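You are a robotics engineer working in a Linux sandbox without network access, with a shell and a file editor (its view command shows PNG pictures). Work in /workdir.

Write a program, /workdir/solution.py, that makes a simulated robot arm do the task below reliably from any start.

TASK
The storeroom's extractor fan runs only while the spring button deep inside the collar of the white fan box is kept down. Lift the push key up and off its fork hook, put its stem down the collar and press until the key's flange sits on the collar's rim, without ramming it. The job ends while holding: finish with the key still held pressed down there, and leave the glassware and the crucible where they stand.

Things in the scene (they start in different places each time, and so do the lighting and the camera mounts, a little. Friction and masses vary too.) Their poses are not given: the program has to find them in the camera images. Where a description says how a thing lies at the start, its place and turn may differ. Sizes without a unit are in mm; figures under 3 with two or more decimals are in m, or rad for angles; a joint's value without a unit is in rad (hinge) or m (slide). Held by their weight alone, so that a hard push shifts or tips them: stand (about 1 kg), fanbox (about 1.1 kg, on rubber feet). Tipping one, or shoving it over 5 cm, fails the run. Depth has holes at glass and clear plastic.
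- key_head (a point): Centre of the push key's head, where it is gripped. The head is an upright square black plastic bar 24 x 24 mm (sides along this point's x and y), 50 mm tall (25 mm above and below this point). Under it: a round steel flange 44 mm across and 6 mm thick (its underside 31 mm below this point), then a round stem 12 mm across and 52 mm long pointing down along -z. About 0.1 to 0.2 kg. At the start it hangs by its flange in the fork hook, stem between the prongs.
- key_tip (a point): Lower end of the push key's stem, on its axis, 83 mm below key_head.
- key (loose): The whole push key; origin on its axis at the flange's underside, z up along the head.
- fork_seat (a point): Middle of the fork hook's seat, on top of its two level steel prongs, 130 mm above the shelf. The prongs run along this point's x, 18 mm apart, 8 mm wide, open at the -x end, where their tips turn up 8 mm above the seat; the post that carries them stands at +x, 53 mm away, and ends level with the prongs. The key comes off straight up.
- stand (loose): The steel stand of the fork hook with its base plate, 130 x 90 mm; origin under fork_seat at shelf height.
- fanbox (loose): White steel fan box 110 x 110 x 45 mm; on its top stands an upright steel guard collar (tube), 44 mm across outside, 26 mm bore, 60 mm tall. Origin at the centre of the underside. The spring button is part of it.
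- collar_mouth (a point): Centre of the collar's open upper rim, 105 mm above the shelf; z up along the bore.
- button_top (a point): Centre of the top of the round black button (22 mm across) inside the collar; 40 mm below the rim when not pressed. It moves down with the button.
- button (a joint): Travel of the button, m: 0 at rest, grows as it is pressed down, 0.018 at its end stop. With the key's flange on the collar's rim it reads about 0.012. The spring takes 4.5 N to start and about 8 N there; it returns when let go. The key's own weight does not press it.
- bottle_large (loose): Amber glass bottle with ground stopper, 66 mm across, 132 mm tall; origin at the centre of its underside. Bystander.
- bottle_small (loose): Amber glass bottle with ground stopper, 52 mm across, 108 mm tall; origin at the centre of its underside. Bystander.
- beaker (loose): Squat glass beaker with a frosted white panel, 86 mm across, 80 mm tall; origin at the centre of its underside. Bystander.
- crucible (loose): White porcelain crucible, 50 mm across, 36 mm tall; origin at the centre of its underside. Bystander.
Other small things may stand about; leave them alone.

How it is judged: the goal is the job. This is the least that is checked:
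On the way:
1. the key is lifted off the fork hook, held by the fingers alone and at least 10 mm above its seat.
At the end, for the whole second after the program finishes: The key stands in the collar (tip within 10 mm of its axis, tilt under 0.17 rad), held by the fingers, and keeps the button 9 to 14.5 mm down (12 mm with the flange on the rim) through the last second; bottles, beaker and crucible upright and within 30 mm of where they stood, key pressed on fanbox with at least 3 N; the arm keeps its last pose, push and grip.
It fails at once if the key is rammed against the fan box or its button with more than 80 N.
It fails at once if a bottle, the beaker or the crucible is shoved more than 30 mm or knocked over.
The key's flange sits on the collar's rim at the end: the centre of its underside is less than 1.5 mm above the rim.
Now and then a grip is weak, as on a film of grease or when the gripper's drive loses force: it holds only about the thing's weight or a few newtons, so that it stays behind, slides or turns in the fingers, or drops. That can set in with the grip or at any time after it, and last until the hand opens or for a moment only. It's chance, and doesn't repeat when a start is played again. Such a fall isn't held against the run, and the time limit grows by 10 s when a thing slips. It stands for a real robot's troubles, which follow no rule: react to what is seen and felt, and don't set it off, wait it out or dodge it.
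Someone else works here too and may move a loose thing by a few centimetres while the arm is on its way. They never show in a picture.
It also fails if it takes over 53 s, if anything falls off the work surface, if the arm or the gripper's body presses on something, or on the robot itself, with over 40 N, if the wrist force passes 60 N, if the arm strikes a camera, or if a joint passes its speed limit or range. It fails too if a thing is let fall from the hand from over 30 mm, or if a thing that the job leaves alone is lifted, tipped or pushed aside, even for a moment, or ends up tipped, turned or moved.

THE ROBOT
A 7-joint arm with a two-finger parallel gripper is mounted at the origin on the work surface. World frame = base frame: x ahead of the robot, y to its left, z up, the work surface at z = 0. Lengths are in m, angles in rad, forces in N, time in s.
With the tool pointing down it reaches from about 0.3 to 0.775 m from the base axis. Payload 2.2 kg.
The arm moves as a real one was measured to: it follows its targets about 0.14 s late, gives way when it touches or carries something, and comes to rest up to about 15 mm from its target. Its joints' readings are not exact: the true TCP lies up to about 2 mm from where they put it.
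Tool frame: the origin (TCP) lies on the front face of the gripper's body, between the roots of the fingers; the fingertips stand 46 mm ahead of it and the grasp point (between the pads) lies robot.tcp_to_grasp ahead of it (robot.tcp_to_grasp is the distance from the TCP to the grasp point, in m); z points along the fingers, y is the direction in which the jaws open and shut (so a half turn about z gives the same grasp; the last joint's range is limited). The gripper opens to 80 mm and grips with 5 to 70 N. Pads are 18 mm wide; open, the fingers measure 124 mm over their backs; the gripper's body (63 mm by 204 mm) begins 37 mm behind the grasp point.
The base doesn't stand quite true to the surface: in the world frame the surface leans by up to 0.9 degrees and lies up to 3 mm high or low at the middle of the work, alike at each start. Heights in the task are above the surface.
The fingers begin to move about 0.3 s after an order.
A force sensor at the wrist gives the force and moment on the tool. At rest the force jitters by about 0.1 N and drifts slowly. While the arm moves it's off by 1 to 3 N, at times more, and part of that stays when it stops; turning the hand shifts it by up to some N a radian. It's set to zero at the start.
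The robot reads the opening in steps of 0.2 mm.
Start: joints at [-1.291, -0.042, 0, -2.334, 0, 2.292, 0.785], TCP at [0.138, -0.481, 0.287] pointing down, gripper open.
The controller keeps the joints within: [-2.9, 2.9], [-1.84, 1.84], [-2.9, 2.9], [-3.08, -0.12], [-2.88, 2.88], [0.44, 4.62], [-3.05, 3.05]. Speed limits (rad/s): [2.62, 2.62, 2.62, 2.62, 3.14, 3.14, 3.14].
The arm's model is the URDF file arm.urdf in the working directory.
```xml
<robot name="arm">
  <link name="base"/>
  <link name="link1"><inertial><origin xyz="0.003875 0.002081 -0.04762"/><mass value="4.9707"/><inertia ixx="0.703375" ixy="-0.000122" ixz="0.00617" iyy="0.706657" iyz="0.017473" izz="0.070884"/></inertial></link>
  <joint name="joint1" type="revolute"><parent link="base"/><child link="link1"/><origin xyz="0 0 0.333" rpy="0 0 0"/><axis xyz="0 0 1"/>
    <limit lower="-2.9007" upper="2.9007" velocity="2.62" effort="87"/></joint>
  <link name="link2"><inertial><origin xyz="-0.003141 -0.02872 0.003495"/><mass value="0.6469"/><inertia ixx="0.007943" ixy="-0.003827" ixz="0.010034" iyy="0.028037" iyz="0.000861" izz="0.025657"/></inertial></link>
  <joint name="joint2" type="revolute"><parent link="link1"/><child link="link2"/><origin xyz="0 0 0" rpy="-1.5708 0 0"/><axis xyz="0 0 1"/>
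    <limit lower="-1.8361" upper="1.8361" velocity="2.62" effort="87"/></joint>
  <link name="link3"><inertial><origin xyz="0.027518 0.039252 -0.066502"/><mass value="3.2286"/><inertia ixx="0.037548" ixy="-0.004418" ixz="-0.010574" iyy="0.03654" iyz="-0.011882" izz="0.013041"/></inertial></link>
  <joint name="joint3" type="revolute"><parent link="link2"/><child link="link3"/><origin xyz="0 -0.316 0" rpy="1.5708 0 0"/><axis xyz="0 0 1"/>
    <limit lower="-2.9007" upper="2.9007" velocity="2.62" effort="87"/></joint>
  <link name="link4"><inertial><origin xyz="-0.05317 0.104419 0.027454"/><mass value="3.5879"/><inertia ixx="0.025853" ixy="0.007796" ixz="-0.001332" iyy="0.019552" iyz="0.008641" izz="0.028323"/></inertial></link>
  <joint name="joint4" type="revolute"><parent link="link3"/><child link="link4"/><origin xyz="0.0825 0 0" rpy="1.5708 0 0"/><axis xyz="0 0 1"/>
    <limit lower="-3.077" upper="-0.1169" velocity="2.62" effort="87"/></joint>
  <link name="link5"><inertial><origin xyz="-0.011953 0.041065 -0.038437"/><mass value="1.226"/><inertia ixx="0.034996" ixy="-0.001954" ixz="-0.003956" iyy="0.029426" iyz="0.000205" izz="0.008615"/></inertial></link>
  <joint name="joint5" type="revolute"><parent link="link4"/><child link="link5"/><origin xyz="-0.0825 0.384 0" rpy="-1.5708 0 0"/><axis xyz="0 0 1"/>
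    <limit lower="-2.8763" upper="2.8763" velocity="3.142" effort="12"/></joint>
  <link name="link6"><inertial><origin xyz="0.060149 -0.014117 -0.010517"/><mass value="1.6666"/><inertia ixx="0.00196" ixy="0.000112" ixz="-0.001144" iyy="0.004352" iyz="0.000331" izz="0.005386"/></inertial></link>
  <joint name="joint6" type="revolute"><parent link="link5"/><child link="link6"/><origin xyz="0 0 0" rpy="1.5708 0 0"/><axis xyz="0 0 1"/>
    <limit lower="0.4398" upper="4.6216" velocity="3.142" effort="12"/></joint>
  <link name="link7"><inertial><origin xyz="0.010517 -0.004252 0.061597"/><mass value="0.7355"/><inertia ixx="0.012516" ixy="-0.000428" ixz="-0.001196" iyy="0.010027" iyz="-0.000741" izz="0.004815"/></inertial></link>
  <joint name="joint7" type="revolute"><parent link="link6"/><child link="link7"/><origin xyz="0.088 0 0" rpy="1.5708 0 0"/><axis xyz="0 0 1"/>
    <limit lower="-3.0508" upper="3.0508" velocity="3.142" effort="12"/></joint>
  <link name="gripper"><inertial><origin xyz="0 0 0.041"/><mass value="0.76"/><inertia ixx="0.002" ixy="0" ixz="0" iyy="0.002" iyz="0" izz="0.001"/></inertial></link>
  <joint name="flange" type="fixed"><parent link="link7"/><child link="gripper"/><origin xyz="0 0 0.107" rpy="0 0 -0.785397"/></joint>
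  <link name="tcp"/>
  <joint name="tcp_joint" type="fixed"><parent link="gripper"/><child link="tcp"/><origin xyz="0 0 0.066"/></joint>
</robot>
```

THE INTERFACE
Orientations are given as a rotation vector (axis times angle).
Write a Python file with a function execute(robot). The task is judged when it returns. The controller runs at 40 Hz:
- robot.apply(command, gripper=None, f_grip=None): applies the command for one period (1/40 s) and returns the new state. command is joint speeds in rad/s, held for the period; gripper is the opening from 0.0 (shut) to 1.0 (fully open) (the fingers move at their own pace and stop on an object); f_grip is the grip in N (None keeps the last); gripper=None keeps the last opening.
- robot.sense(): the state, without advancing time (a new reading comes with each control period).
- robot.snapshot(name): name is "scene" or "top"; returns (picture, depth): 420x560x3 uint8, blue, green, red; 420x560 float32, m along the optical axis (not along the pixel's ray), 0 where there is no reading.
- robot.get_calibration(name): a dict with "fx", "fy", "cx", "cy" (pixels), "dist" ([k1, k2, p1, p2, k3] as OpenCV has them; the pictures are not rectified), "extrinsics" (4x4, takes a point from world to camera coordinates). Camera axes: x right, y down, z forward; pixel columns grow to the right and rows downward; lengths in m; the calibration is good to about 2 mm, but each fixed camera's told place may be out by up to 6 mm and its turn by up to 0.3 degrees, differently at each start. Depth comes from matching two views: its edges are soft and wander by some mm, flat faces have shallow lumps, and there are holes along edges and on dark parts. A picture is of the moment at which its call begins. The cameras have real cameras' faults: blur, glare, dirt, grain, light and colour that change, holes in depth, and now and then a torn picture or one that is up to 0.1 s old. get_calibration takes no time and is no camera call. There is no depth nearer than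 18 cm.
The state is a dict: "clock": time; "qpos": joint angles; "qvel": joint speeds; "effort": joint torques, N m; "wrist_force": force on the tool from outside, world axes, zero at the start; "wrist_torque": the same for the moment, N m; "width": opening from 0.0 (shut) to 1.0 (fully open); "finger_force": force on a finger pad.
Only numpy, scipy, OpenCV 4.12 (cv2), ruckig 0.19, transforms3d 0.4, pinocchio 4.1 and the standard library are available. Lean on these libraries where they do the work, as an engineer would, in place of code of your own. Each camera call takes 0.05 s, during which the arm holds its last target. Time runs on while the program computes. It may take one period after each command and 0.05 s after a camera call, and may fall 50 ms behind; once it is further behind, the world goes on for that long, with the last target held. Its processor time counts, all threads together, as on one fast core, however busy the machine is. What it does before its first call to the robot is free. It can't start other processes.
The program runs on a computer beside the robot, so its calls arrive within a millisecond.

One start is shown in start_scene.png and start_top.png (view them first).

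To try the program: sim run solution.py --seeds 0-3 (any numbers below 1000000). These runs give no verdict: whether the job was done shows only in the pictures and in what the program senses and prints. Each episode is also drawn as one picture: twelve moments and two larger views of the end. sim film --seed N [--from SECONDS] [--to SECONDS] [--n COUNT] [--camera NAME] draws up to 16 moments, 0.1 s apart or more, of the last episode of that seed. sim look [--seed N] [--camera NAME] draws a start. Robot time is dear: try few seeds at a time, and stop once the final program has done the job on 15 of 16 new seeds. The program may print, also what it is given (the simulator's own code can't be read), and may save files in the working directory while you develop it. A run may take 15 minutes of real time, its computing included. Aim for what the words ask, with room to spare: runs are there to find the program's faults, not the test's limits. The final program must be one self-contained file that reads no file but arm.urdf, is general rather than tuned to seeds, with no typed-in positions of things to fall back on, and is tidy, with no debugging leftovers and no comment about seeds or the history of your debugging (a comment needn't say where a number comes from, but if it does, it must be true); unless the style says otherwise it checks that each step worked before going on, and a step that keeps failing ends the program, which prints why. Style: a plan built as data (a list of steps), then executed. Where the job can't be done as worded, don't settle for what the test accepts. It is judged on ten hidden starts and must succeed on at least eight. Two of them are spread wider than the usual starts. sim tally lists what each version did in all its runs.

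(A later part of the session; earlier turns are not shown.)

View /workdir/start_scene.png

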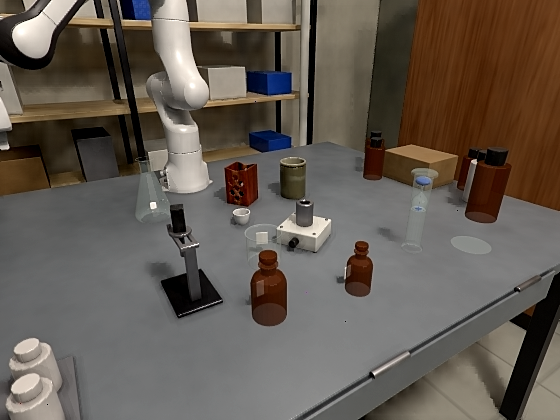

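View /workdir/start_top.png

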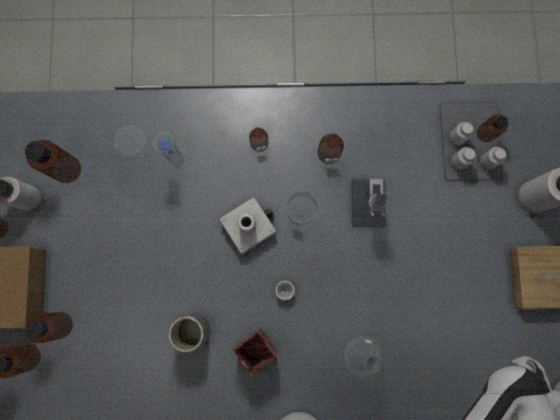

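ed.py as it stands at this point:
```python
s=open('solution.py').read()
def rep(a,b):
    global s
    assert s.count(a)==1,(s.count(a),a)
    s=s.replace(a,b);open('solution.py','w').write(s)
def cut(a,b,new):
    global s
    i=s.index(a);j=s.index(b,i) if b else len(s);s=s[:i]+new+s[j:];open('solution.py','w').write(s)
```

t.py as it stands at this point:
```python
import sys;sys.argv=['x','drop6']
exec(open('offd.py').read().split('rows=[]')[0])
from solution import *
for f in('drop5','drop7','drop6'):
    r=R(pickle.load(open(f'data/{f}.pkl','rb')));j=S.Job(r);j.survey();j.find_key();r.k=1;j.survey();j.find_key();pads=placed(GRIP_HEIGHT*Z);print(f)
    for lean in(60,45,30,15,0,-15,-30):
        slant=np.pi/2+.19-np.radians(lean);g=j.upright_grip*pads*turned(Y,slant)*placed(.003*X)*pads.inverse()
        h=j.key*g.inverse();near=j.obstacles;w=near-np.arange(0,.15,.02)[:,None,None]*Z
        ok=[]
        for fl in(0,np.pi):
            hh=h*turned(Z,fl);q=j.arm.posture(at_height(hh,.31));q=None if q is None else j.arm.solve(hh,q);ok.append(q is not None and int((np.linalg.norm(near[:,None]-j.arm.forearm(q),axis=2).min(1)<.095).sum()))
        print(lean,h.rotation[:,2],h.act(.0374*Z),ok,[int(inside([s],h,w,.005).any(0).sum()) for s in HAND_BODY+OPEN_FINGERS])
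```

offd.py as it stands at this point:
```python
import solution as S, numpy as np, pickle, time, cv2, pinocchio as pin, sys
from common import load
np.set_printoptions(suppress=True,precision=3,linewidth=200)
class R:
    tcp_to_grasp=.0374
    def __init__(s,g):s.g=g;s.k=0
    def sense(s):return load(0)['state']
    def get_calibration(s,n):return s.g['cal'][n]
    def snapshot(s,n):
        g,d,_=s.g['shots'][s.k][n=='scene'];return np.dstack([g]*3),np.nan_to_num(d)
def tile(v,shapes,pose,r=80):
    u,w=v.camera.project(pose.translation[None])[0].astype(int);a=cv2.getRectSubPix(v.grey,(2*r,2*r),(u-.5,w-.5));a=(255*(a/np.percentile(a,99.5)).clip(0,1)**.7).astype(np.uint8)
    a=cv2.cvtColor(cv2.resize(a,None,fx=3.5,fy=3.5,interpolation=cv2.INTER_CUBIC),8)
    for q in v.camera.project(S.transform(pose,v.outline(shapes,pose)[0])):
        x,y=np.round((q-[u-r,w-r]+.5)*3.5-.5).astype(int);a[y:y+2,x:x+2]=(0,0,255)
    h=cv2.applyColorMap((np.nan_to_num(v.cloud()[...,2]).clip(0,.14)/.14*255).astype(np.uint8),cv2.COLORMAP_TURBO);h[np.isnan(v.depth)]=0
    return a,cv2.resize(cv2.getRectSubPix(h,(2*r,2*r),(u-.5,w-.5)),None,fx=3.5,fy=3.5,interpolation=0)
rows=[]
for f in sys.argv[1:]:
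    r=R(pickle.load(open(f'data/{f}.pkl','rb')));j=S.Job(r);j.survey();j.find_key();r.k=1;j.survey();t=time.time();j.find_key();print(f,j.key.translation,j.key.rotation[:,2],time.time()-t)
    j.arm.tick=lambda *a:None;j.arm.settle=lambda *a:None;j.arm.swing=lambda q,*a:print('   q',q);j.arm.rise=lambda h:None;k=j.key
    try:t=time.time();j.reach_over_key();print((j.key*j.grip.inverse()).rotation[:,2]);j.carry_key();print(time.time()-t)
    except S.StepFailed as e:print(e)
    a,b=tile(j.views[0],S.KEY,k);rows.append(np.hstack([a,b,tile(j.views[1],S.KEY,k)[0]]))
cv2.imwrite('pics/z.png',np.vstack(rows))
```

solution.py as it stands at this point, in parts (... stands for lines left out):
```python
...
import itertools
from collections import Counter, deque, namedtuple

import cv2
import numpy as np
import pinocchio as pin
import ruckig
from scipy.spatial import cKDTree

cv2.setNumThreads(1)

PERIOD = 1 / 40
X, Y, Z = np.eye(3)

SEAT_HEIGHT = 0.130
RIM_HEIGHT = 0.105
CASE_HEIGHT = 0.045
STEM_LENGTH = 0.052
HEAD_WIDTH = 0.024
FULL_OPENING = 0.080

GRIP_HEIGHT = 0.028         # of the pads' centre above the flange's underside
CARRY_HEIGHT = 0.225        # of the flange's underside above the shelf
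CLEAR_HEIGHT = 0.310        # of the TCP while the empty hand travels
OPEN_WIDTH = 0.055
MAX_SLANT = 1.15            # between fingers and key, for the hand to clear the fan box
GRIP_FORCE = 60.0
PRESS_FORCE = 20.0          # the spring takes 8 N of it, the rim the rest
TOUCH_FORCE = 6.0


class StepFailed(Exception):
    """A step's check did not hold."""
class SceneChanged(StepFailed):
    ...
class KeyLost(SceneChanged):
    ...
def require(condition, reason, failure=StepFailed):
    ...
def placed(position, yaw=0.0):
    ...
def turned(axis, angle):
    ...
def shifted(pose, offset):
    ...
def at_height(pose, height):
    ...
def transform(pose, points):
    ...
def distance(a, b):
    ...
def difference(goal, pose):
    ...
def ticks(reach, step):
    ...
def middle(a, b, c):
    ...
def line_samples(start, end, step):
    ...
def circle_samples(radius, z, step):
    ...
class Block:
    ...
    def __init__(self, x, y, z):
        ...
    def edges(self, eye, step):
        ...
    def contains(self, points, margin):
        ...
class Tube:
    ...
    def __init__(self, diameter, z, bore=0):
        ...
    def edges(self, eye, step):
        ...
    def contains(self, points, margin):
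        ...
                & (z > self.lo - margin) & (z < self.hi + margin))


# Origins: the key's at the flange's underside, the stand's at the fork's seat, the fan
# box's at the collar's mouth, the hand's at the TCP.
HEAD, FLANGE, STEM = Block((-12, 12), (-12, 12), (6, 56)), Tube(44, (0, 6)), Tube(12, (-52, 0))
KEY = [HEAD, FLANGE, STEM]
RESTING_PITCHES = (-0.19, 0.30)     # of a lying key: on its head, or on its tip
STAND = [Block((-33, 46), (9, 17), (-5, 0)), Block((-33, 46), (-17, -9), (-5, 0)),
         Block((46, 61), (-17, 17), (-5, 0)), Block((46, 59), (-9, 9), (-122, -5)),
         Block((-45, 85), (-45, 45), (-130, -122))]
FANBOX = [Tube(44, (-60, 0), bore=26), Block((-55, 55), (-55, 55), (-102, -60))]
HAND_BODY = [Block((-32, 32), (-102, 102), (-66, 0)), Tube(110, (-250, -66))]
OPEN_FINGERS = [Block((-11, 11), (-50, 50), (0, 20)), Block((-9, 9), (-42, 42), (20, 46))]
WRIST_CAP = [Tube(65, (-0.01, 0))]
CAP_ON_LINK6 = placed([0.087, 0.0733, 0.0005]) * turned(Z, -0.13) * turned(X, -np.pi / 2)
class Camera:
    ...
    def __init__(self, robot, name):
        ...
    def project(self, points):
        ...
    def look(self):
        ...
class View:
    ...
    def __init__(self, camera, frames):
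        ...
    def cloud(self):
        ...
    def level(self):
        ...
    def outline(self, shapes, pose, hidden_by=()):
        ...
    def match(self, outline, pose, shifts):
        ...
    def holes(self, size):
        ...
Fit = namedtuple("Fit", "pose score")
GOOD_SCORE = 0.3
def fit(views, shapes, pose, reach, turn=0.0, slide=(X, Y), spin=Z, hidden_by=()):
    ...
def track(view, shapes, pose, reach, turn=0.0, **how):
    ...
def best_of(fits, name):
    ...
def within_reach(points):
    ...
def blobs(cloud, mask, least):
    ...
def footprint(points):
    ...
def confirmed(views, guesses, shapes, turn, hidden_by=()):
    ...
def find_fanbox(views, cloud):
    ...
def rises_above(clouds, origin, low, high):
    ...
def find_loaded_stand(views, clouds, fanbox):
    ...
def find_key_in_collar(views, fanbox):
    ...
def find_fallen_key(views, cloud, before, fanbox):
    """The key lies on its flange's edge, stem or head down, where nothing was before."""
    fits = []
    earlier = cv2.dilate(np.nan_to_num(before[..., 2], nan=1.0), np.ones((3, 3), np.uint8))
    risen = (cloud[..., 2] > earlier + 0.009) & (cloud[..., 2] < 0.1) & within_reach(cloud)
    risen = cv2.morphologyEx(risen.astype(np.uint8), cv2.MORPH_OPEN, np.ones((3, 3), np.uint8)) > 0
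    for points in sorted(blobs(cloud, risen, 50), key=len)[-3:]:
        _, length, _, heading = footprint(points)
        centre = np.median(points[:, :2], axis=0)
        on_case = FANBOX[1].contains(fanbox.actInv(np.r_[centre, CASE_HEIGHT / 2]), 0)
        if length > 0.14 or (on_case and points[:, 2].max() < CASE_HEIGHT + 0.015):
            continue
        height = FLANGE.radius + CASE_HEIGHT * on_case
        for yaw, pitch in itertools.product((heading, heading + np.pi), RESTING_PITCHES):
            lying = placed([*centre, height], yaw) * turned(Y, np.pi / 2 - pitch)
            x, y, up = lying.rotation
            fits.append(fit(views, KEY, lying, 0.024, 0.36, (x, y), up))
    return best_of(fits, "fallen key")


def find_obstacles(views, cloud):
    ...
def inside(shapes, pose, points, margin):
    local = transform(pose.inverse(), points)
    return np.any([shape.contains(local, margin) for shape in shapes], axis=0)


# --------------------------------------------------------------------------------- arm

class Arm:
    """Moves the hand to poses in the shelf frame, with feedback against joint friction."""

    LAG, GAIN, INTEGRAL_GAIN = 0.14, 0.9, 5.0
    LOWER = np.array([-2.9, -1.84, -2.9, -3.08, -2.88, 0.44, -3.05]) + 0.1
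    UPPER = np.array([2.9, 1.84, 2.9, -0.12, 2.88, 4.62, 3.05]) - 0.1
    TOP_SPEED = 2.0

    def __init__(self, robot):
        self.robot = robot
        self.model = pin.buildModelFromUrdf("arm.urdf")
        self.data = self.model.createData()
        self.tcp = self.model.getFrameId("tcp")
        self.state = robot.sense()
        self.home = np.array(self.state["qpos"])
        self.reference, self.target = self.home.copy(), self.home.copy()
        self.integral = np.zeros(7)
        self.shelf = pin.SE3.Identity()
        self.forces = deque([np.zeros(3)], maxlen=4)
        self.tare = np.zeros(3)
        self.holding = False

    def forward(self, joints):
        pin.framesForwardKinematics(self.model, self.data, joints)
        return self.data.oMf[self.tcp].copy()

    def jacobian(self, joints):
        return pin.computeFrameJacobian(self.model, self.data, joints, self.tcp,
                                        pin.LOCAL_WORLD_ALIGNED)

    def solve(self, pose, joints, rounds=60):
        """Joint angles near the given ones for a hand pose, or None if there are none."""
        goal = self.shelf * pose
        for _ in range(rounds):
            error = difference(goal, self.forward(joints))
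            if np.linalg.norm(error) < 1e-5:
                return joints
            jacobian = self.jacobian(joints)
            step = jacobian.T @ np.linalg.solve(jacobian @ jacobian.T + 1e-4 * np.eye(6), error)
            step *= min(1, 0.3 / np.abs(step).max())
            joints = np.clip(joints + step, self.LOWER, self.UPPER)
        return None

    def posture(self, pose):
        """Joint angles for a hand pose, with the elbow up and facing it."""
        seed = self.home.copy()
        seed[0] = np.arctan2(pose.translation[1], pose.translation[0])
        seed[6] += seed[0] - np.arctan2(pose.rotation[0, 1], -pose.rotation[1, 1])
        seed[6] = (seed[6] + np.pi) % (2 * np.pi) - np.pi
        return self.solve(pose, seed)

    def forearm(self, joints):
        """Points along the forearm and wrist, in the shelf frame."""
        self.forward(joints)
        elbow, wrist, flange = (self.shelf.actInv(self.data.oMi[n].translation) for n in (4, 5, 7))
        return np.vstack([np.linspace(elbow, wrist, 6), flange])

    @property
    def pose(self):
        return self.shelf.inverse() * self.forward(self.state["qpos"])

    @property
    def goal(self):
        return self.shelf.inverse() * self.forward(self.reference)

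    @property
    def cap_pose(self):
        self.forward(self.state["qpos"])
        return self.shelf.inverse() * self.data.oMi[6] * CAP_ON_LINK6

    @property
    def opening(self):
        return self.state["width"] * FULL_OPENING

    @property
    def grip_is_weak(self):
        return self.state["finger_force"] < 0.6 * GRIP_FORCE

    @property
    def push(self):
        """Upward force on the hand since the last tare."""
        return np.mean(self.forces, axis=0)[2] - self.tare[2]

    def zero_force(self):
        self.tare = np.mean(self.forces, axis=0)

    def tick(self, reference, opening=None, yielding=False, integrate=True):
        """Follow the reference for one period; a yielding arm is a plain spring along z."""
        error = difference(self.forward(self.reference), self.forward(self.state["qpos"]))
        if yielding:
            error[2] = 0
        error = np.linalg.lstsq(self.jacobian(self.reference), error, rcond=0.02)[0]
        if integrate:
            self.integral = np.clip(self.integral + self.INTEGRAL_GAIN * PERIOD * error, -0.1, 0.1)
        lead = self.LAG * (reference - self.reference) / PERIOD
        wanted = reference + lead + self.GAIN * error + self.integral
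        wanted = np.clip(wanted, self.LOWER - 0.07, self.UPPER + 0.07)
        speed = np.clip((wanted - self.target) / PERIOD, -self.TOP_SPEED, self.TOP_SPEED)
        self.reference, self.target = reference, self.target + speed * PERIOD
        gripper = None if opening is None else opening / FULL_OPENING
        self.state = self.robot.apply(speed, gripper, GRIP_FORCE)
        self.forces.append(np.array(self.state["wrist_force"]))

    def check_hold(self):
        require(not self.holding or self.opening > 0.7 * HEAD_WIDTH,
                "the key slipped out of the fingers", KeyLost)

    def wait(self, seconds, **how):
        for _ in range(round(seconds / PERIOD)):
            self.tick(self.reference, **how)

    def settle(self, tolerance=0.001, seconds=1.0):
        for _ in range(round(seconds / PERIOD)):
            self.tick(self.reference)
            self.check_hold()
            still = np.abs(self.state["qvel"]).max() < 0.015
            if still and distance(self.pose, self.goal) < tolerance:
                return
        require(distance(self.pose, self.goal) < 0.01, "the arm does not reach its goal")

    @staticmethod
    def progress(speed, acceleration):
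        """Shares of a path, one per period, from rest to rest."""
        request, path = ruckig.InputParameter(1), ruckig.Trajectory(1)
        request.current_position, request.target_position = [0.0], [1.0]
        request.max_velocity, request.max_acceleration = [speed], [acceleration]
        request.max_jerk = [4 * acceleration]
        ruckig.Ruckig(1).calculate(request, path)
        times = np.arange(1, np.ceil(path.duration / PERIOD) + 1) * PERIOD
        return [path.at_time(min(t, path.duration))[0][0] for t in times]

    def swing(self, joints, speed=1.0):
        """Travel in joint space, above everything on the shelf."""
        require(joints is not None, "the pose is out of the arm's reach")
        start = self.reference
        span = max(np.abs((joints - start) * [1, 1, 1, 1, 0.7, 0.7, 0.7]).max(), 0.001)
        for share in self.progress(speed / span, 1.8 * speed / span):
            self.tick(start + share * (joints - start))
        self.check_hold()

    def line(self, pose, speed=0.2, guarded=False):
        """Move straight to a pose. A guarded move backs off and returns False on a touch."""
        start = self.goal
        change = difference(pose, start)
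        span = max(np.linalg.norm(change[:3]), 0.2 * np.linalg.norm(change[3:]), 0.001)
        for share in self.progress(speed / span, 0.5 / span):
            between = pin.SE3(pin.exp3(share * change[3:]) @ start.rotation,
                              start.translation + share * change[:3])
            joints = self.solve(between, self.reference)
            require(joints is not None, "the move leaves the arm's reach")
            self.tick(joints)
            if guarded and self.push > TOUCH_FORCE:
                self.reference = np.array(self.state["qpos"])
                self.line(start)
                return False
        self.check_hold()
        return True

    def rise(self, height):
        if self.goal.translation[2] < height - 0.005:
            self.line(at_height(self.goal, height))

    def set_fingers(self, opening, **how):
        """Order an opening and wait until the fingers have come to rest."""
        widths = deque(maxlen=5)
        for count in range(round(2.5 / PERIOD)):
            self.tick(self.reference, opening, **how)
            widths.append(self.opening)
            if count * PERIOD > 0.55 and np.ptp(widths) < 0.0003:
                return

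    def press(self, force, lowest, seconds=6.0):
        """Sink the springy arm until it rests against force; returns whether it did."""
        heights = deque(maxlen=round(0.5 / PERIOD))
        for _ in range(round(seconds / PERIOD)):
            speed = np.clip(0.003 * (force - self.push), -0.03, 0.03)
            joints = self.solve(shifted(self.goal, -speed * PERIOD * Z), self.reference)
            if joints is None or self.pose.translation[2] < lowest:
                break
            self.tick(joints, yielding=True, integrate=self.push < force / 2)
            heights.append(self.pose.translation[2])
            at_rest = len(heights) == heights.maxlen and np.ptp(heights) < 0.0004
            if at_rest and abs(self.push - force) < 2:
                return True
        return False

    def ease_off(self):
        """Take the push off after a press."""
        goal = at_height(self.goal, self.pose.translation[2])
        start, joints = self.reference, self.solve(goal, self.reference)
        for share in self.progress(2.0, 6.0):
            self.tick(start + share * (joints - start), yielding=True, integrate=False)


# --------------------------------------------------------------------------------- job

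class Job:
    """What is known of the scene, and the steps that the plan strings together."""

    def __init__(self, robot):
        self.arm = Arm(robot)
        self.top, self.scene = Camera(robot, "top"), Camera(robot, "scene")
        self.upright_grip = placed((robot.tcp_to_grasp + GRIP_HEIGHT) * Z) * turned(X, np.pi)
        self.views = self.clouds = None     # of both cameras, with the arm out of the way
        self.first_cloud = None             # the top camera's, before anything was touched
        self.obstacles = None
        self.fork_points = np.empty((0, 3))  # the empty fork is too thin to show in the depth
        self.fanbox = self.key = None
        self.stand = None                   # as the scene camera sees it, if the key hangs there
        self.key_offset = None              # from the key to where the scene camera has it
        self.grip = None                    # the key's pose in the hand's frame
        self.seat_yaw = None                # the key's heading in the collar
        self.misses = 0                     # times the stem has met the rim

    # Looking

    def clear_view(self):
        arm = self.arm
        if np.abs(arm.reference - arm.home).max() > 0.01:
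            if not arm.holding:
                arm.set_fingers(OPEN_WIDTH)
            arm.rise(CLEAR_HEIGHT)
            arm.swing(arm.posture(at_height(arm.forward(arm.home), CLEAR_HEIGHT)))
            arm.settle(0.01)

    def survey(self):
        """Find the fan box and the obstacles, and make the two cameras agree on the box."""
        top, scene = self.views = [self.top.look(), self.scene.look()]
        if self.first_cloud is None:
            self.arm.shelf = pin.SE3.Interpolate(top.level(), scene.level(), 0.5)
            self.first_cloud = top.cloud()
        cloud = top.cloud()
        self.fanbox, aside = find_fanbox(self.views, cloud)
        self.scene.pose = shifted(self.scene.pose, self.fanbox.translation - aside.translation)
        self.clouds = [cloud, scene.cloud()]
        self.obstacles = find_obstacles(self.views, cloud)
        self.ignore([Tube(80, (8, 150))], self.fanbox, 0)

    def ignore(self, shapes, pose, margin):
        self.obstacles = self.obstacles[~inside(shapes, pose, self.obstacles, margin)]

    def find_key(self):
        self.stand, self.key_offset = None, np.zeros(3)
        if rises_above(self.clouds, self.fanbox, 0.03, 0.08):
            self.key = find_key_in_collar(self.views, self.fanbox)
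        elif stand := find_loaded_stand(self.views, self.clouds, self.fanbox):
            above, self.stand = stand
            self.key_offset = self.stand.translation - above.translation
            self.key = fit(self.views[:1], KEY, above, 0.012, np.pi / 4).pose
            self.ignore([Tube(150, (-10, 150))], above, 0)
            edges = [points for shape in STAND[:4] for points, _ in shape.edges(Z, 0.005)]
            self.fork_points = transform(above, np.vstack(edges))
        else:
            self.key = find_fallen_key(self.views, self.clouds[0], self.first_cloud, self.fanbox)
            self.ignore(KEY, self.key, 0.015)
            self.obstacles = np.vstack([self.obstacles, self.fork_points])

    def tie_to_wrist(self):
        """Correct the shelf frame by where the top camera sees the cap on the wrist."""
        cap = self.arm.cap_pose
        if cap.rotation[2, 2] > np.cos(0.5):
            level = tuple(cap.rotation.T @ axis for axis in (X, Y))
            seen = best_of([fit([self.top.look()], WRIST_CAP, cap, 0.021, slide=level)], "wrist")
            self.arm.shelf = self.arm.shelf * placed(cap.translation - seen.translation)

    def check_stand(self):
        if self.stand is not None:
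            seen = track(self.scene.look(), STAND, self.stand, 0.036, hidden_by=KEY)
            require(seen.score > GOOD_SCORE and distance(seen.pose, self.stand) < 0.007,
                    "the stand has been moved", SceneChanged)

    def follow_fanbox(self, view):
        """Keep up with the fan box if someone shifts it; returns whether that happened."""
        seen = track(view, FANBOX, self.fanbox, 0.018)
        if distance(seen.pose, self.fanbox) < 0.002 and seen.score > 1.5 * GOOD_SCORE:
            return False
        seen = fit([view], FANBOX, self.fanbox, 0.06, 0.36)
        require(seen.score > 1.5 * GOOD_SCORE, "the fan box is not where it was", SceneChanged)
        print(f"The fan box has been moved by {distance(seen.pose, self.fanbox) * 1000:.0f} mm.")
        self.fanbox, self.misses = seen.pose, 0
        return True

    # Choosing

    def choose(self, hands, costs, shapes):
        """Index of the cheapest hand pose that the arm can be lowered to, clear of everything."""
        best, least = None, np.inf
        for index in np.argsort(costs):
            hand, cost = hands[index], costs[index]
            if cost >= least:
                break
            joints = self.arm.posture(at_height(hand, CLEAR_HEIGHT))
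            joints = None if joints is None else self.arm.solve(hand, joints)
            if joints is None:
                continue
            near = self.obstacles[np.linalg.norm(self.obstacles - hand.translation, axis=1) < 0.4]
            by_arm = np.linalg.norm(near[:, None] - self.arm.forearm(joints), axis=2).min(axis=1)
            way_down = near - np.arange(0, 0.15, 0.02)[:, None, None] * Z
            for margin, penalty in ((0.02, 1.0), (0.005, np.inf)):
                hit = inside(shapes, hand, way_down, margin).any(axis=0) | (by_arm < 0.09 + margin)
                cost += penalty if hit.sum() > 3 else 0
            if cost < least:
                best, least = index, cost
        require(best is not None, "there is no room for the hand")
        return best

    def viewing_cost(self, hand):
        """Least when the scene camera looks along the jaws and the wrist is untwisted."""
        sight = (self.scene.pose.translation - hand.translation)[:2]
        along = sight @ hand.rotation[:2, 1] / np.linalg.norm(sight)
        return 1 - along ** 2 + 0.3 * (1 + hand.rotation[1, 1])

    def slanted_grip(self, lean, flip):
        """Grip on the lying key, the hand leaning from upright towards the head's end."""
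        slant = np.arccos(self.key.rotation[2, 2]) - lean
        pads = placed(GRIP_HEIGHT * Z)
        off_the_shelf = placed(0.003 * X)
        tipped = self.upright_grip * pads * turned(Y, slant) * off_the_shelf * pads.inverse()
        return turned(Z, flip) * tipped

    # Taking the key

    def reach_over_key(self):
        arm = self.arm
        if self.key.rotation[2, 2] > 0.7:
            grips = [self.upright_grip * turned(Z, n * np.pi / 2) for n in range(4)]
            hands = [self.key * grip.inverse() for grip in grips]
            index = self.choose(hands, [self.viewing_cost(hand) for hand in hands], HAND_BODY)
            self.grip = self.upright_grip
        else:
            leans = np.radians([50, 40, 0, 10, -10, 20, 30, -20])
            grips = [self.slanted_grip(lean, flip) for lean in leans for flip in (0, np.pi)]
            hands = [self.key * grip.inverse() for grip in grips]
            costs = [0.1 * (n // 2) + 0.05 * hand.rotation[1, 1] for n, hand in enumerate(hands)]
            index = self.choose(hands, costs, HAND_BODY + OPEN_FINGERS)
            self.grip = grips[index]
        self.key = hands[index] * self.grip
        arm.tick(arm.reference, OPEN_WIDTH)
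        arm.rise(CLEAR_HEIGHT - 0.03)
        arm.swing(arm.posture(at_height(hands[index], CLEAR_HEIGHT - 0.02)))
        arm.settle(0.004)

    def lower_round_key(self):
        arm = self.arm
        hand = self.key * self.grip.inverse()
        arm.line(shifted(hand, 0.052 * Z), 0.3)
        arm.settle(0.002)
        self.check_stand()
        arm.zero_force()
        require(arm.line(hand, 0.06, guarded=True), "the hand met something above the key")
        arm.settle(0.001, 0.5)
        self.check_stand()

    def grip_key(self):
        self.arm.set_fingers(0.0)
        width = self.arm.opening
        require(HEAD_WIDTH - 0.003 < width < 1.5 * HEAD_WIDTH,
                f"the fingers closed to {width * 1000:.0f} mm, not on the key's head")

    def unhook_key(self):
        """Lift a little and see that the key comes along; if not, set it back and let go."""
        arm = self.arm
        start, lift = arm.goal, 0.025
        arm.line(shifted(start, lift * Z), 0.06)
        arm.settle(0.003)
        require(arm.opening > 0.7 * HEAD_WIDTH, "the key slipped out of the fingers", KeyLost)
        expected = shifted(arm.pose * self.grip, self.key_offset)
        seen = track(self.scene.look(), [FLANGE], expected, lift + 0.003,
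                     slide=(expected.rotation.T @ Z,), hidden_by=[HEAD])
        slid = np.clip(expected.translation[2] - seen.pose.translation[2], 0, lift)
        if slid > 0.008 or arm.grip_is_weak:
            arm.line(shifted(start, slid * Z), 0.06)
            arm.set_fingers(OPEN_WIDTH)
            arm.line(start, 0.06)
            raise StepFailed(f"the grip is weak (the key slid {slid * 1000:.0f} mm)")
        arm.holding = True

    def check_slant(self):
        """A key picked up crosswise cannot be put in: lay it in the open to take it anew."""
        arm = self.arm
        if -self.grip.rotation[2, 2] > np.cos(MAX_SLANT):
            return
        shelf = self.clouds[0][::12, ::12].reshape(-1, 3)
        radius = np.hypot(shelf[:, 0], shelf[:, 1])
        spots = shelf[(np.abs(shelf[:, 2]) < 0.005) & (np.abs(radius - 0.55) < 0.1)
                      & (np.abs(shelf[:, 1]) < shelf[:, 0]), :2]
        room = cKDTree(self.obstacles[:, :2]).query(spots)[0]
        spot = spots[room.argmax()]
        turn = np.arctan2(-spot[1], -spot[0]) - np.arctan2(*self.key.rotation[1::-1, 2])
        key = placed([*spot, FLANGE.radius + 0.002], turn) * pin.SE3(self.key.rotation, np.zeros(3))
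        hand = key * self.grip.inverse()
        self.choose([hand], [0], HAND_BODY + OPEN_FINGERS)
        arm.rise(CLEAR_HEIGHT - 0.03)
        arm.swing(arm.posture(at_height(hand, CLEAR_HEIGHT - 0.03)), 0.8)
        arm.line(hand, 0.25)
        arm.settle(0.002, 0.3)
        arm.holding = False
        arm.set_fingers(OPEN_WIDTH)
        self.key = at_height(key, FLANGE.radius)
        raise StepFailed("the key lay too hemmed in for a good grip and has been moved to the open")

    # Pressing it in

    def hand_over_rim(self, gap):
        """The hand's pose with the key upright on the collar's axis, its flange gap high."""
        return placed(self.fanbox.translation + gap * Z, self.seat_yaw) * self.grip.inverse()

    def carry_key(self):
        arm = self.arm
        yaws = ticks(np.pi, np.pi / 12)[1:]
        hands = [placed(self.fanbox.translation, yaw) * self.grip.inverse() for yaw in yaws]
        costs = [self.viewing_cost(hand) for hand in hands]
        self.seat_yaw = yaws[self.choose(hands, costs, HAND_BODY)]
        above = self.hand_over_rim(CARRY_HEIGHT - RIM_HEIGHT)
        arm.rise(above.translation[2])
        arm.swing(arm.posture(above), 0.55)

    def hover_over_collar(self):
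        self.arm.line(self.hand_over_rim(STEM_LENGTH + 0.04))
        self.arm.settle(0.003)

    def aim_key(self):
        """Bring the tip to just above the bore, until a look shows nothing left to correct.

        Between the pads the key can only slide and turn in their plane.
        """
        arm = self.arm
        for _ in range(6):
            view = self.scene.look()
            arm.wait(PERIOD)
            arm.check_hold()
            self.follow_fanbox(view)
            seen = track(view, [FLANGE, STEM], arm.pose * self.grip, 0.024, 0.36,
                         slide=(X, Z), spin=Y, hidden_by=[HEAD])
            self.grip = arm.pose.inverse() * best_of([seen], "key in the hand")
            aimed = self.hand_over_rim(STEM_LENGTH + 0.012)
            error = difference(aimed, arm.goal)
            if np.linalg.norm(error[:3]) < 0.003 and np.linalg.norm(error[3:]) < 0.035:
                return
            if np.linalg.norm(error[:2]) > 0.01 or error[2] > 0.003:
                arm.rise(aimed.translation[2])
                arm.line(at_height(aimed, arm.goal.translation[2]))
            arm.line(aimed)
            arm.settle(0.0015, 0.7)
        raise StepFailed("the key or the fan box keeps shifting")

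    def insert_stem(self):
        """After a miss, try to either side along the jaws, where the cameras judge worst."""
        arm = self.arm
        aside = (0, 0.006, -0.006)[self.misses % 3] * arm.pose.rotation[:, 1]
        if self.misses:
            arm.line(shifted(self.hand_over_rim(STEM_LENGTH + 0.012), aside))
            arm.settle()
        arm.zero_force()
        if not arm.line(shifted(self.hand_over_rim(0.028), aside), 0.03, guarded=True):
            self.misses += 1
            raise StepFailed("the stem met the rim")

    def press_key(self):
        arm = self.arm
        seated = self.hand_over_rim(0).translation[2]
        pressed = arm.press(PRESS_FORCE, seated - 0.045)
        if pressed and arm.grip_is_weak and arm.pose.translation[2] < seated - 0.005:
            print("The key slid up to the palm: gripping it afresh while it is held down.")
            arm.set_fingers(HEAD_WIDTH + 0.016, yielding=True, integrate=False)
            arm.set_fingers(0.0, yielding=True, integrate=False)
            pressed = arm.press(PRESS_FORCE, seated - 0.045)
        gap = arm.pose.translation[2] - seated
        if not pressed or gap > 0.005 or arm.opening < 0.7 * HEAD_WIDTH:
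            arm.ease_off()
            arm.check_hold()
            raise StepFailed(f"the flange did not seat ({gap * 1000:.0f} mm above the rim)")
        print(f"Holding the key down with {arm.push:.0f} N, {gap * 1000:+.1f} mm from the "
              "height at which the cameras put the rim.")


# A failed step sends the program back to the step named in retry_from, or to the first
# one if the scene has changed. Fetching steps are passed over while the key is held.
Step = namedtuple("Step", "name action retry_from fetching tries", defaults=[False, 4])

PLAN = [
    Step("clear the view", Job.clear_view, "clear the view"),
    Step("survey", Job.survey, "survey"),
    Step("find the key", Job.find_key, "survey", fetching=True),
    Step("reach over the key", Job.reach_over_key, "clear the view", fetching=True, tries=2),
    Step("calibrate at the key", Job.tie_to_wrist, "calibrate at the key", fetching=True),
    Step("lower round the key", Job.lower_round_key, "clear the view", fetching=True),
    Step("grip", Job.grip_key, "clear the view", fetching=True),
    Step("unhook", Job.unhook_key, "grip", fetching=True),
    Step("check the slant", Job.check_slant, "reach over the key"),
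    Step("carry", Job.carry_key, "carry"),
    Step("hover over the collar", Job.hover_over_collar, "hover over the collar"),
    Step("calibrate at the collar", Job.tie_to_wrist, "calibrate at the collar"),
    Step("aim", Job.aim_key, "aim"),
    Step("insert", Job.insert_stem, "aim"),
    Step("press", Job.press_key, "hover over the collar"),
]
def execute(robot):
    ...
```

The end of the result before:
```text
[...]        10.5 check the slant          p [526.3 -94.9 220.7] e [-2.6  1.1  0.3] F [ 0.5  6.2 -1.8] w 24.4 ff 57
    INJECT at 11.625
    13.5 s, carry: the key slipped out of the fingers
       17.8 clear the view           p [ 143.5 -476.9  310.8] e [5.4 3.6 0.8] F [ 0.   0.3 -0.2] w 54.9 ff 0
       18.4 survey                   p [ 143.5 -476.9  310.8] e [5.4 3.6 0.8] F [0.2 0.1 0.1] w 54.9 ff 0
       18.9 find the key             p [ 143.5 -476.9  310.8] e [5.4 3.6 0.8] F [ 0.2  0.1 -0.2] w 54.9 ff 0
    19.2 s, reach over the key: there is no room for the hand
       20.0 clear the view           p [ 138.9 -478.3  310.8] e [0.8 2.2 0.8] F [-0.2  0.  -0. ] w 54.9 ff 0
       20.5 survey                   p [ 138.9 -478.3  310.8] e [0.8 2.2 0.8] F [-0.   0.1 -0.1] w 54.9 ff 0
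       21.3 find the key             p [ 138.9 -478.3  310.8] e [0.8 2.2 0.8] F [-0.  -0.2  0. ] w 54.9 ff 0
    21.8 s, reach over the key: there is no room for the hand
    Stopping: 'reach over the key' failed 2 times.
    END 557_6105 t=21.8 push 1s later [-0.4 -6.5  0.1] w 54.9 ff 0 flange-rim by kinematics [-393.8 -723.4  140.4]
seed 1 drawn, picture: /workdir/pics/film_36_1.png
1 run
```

```bash
cd /workdir; cp data/r_349_6123.pkl data/drop7b.pkl; cp data/r_557_6105.pkl data/drop1.pkl; OMP_NUM_THREADS=1 python3 offd.py drop7b drop1; sed -i "s/('drop5','drop7','drop6')/('drop7b','drop1')/" t.py; python3 t.py
```

View /workdir/pics/z.png

```text
drop7b [0.635 0.019 0.022] [-0.3    0.935 -0.189] 1.213841199874878
there is no room for the hand
drop1 [ 0.544 -0.     0.022] [ 0.926 -0.236  0.296] 1.0898776054382324
there is no room for the hand
drop7b
60 [ 0.265 -0.825 -0.5  ] [0.626 0.046 0.02 ] [362, False] [1078, 685, 3, 0]
45 [ 0.216 -0.673 -0.707] [0.626 0.046 0.02 ] [60, False] [739, 294, 0, 0]
30 [ 0.153 -0.476 -0.866] [0.626 0.046 0.02 ] [0, 0] [264, 65, 0, 0]
15 [ 0.079 -0.246 -0.966] [0.626 0.046 0.02 ] [0, 0] [279, 0, 0, 0]
0 [-0. -0. -1.] [0.626 0.046 0.02 ] [0, 0] [340, 0, 1, 0]
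-15 [-0.079  0.246 -0.966] [0.626 0.046 0.02 ] [0, 0] [532, 0, 4, 0]
-30 [-0.153  0.476 -0.866] [0.626 0.046 0.02 ] [0, 0] [579, 0, 10, 0]
drop1
60 [-0.512  0.13  -0.849] [ 0.569 -0.007  0.033] [0, 0] [264, 0, 54, 7]
45 [-0.282  0.072 -0.957] [ 0.569 -0.007  0.033] [0, 0] [276, 3, 52, 8]
30 [-0.033  0.008 -0.999] [ 0.569 -0.007  0.033] [0, 0] [290, 0, 21, 5]
15 [ 0.219 -0.056 -0.974] [ 0.569 -0.007  0.033] [0, 0] [241, 0, 13, 6]
0 [ 0.456 -0.116 -0.882] [ 0.569 -0.007  0.033] [0, 0] [207, 0, 4, 6]
-15 [ 0.662 -0.168 -0.73 ] [ 0.569 -0.007  0.033] [0, 0] [288, 0, 0, 5]
-30 [ 0.823 -0.209 -0.529] [ 0.569 -0.007  0.033] [False, 0] [354, 0, 0, 3]
```

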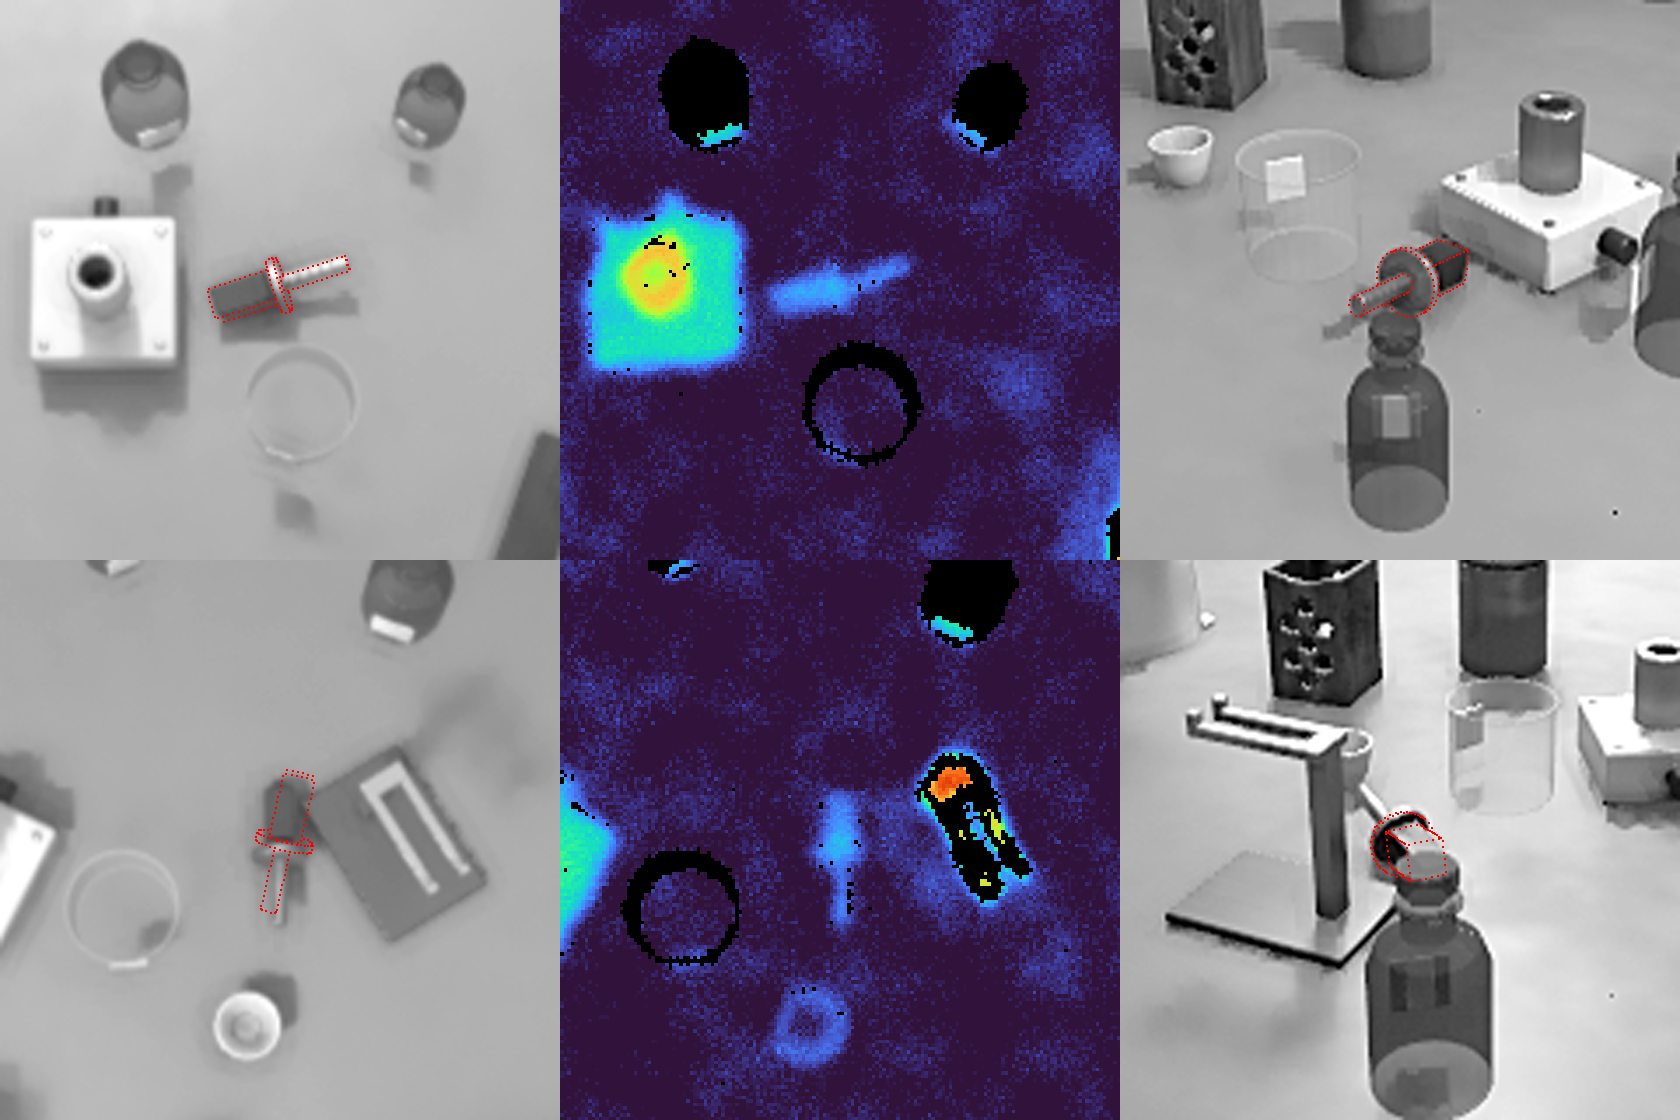

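```bash
cd /workdir; python3 - <<'E'
from ed import *
cut("        height = FLANGE.radius + CASE","    return best_of(fits, \"fallen",'''        support = CASE_HEIGHT * on_case
        pitch = PITCH_ON_TIP if points[:, 2].max() > support + 0.044 else PITCH_ON_HEAD
        for yaw in (heading, heading + np.pi):
            lying = placed([*centre, support + FLANGE.radius], yaw) * turned(Y, np.pi / 2 - pitch)
            x, y, up = lying.rotation
            fits.append(fit(views[:1], KEY, lying, 0.03, 0.36, (x, y), up))
''')
rep("RESTING_PITCHES = (-0.19, 0.30)     # of a lying key: on its head, or on its tip\n","PITCH_ON_HEAD, PITCH_ON_TIP = -0.19, 0.30       # of a key that lies on its flange's edge\n")
rep("MAX_SLANT = 1.15            # between fingers and key, for the hand to clear the fan box\n","")
cut("    def choose","    def viewing_cost",'''    def choose(self, hands, costs, shapes):
        """Index of the cheapest hand pose that the arm can be lowered to, clear of everything."""
        arm = self.arm
        corners = np.vstack([points for shape in shapes for points, _ in shape.edges(X, 0.005)])
        best, least = None, np.inf
        for index in np.argsort(costs):
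            hand, cost = hands[index], costs[index]
            if cost >= least or transform(hand, corners)[:, 2].min() < 0.004:
                continue
            near = self.obstacles[np.linalg.norm(self.obstacles - hand.translation, axis=1) < 0.25]
            way_down = near - np.arange(0, 0.15, 0.02)[:, None, None] * Z
            way_down = way_down[way_down[..., 2] > 0]
            if inside(shapes, hand, way_down, 0.005).sum() > 3:
                continue
            cost += inside(shapes, hand, way_down, 0.02).sum() > 3
            joints = arm.posture(at_height(hand, CLEAR_HEIGHT)) if cost < least else None
            joints = None if joints is None else arm.solve(hand, joints)
            if joints is not None and np.sum(cdist(self.obstacles, arm.forearm(joints)) < 0.095) <= 3:
                best, least = index, cost
        require(best is not None, "there is no room for the hand")
        return best

''')
rep("from scipy.spatial import cKDTree\n","from scipy.spatial import cKDTree\nfrom scipy.spatial.distance import cdist\n")
cut("    def slanted_grip","    # Taking the key",'''    def upright_grasps(self):
        """From straight above, across either pair of the head's faces."""
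        for quarter in range(4):
            grip = self.upright_grip * turned(Z, quarter * np.pi / 2)
            yield Grasp(grip, HEAD_WIDTH, True, self.viewing_cost(self.key * grip.inverse()))

    def lying_grasps(self):
        """Aslant on the head, so that the key can be stood up; failing that, anywhere."""
        ways = [(GRIP_HEIGHT, lean, 0) for lean in (50, 40, 20, 0, -20)]
        ways += itertools.product((-0.025, -0.042), (0, 20, -20), (0, 15, -15, 30, -30))
        at_pads = self.upright_grip * placed(GRIP_HEIGHT * Z)
        for (place, lean, roll), flip in itertools.product(ways, (0, np.pi)):
            slant = np.arccos(self.key.rotation[2, 2]) - np.radians(lean)
            grip = (turned(Z, flip) * at_pads * turned(Y, slant) * turned(Z, np.radians(roll))
                    * placed([0.002, 0, -place]))
            on_head = place > 0
            final = on_head and lean >= 40
            twist = (self.key * grip.inverse()).rotation[1, 1]
            cost = 0.05 * twist + (0 if final else 2 + (abs(lean) + abs(roll)) / 100)
            yield Grasp(grip, HEAD_WIDTH if on_head else 2 * STEM.radius, final, cost)

''')
cut("        if self.key.rotation[2, 2] > 0.7:","        arm.rise(CLEAR_HEIGHT - 0.03)\n        arm.swing(arm.posture(at_height(hands",'''        upright = self.key.rotation[2, 2] > 0.7
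        grasps = list(self.upright_grasps() if upright else self.lying_grasps())
        hands = [self.key * grasp.grip.inverse() for grasp in grasps]
        index = self.choose(hands, [grasp.cost for grasp in grasps],
                            HAND_BODY if upright else HAND_BODY + OPEN_FINGERS)
        self.grasp = grasps[index]
        self.grip = self.grasp.grip
        arm.tick(arm.reference, OPEN_WIDTH)
''')
rep('''class Job:''','''# grip is the key's pose in the hand's frame; a final grasp is fit for pressing the key in.
Grasp = namedtuple("Grasp", "grip width final cost")


class Job:''')
rep('''        self.grip = None                    # the key's pose in the hand's frame
''','''        self.grasp = None
        self.grip = None                    # the grasp's grip, as last measured
''')
rep('''HEAD_WIDTH - 0.003 < width < 1.5 * HEAD_WIDTH,
                f"the fingers closed to {width * 1000:.0f} mm, not on the key's head")''','''0.85 < width / self.grasp.width < 1.5,
                f"the fingers closed to {width * 1000:.0f} mm, not on the key")''')
cut("    def check_slant","        shelf = self.clouds",'''    def check_grasp(self):
        """A key that was picked out of a tight place is laid in the open, to be taken anew."""
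        arm = self.arm
        if self.grasp.final:
            return
''')
rep('"check the slant", Job.check_slant','"check the grasp", Job.check_grasp')
rep('''    @property
    def grip_is_weak''','''    @property
    def is_empty(self):
        return self.opening < STEM.radius

    @property
    def grip_is_weak''')
rep('''not self.holding or self.opening > 0.7 * HEAD_WIDTH,
                "the key slipped''','''not (self.holding and self.is_empty), "the key slipped''')
rep("require(arm.opening > 0.7 * HEAD_WIDTH,","require(not arm.is_empty,")
rep("arm.opening < 0.7 * HEAD_WIDTH:","arm.is_empty:")
E
sed -i 's/;j.carry_key();print/;print(j.grasp[1:]);j.arm.line=lambda *a:None;j.arm.set_fingers=lambda *a:None\n    except S.StepFailed as e:print(e,time.time()-t);j.grasp=j.grasp._replace(final=True)\n    try:\n        try:j.check_grasp()\n        except S.StepFailed as e:print(e,j.key.translation);j.reach_over_key();print(j.grasp[1:]);j.carry_key()\n        print/' offd.py
OMP_NUM_THREADS=1 python3 offd.py drop4 drop6 drop7 drop5 drop7b drop1; python3 -c "
import cv2;a=cv2.imread('pics/z.png');cv2.imwrite('pics/z.png',cv2.resize(a,None,fx=.6,fy=.6,interpolation=3))"
```

View /workdir/pics/z.png

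```text
drop4 [ 0.717 -0.412  0.022] [ 0.709 -0.679 -0.189] 0.992687463760376
   q [-0.422  0.706 -0.046 -1.303 -0.373  2.244  1.199]
[ 0.097 -0.401 -0.911]
(0.012, False, np.float64(2.313428670804523))
   q [ 0.63   0.804  0.007 -1.019  0.205  1.447 -2.535]
the key lay too hemmed in for a good grip and has been moved to the open [0.491 0.417 0.022]
   q [ 0.701  0.266 -0.003 -1.896  0.013  2.163  0.771]
(0.024, False, np.float64(1.9619012651809435))
   q [-0.888  1.071  0.107 -1.101  1.153  0.829  1.727]
0.28937673568725586
drop6 [0.72  0.008 0.022] [ 0.927 -0.324 -0.189] 1.1751296520233154
   q [ 0.059  0.328 -0.017 -1.909 -0.211  2.552  1.323]
[ 0.323 -0.113 -0.94 ]
(0.012, False, np.float64(2.1527922678644527))
   q [-0.714  0.382 -0.001 -1.707  0.002  1.735 -2.36 ]
the key lay too hemmed in for a good grip and has been moved to the open [ 0.406 -0.351  0.022]
   q [-0.714 -0.023 -0.001 -2.29   0.004  2.262  0.781]
(0.024, False, np.float64(1.9621737203913512))
   q [-0.731  0.893  0.134 -1.413  1.558  1.421  1.646]
0.6513173580169678
drop7 [0.65  0.017 0.022] [ 0.478  0.858 -0.189] 1.2101030349731445
   q [ 0.059  0.419 -0.002 -1.673  0.01   2.088 -0.225]
[-0.  0. -1.]
(0.024, False, np.float64(1.9756695186067326))
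   q [ 0.707  0.25  -0.003 -1.944  0.011  2.196 -2.368]
the key lay too hemmed in for a good grip and has been moved to the open [0.482 0.414 0.022]
   q [ 0.707  0.238 -0.003 -1.933  0.01   2.174  0.774]
(0.024, False, np.float64(1.9620571499717043))
   q [ 0.662  0.994 -0.112 -1.224 -1.277  1.039 -0.15 ]
0.5777115821838379
drop5 [0.681 0.122 0.022] [-0.684  0.705 -0.189] 0.6468527317047119
there is no room for the hand 0.3767678737640381
Traceback (most recent call last):
  File "/workdir/offd.py", line 22, in <module>
    try:t=time.time();j.reach_over_key();print((j.key*j.grip.inverse()).rotation[:,2]);print(j.grasp[1:]);j.arm.line=lambda *a:None;j.arm.set_fingers=lambda *a:None
                      ~~~~~~~~~~~~~~~~^^
  File "/workdir/solution.py", line 766, in reach_over_key
    index = self.choose(hands, [grasp.cost for grasp in grasps],
  File "/workdir/solution.py", line 729, in choose
    require(best is not None, "there is no room for the hand")
    ~~~~~~~^^^^^^^^^^^^^^^^^^^^^^^^^^^^^^^^^^^^^^^^^^^^^^^^^^^
  File "/workdir/solution.py", line 53, in require
    raise failure(reason)
solution.StepFailed: there is no room for the hand

During handling of the above exception, another exception occurred:

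Traceback (most recent call last):
  File "/workdir/offd.py", line 23, in <module>
    except S.StepFailed as e:print(e,time.time()-t);j.grasp=j.grasp._replace(final=True)
                                                            ^^^^^^^^^^^^^^^^
AttributeError: 'NoneType' object has no attribute '_replace'
```

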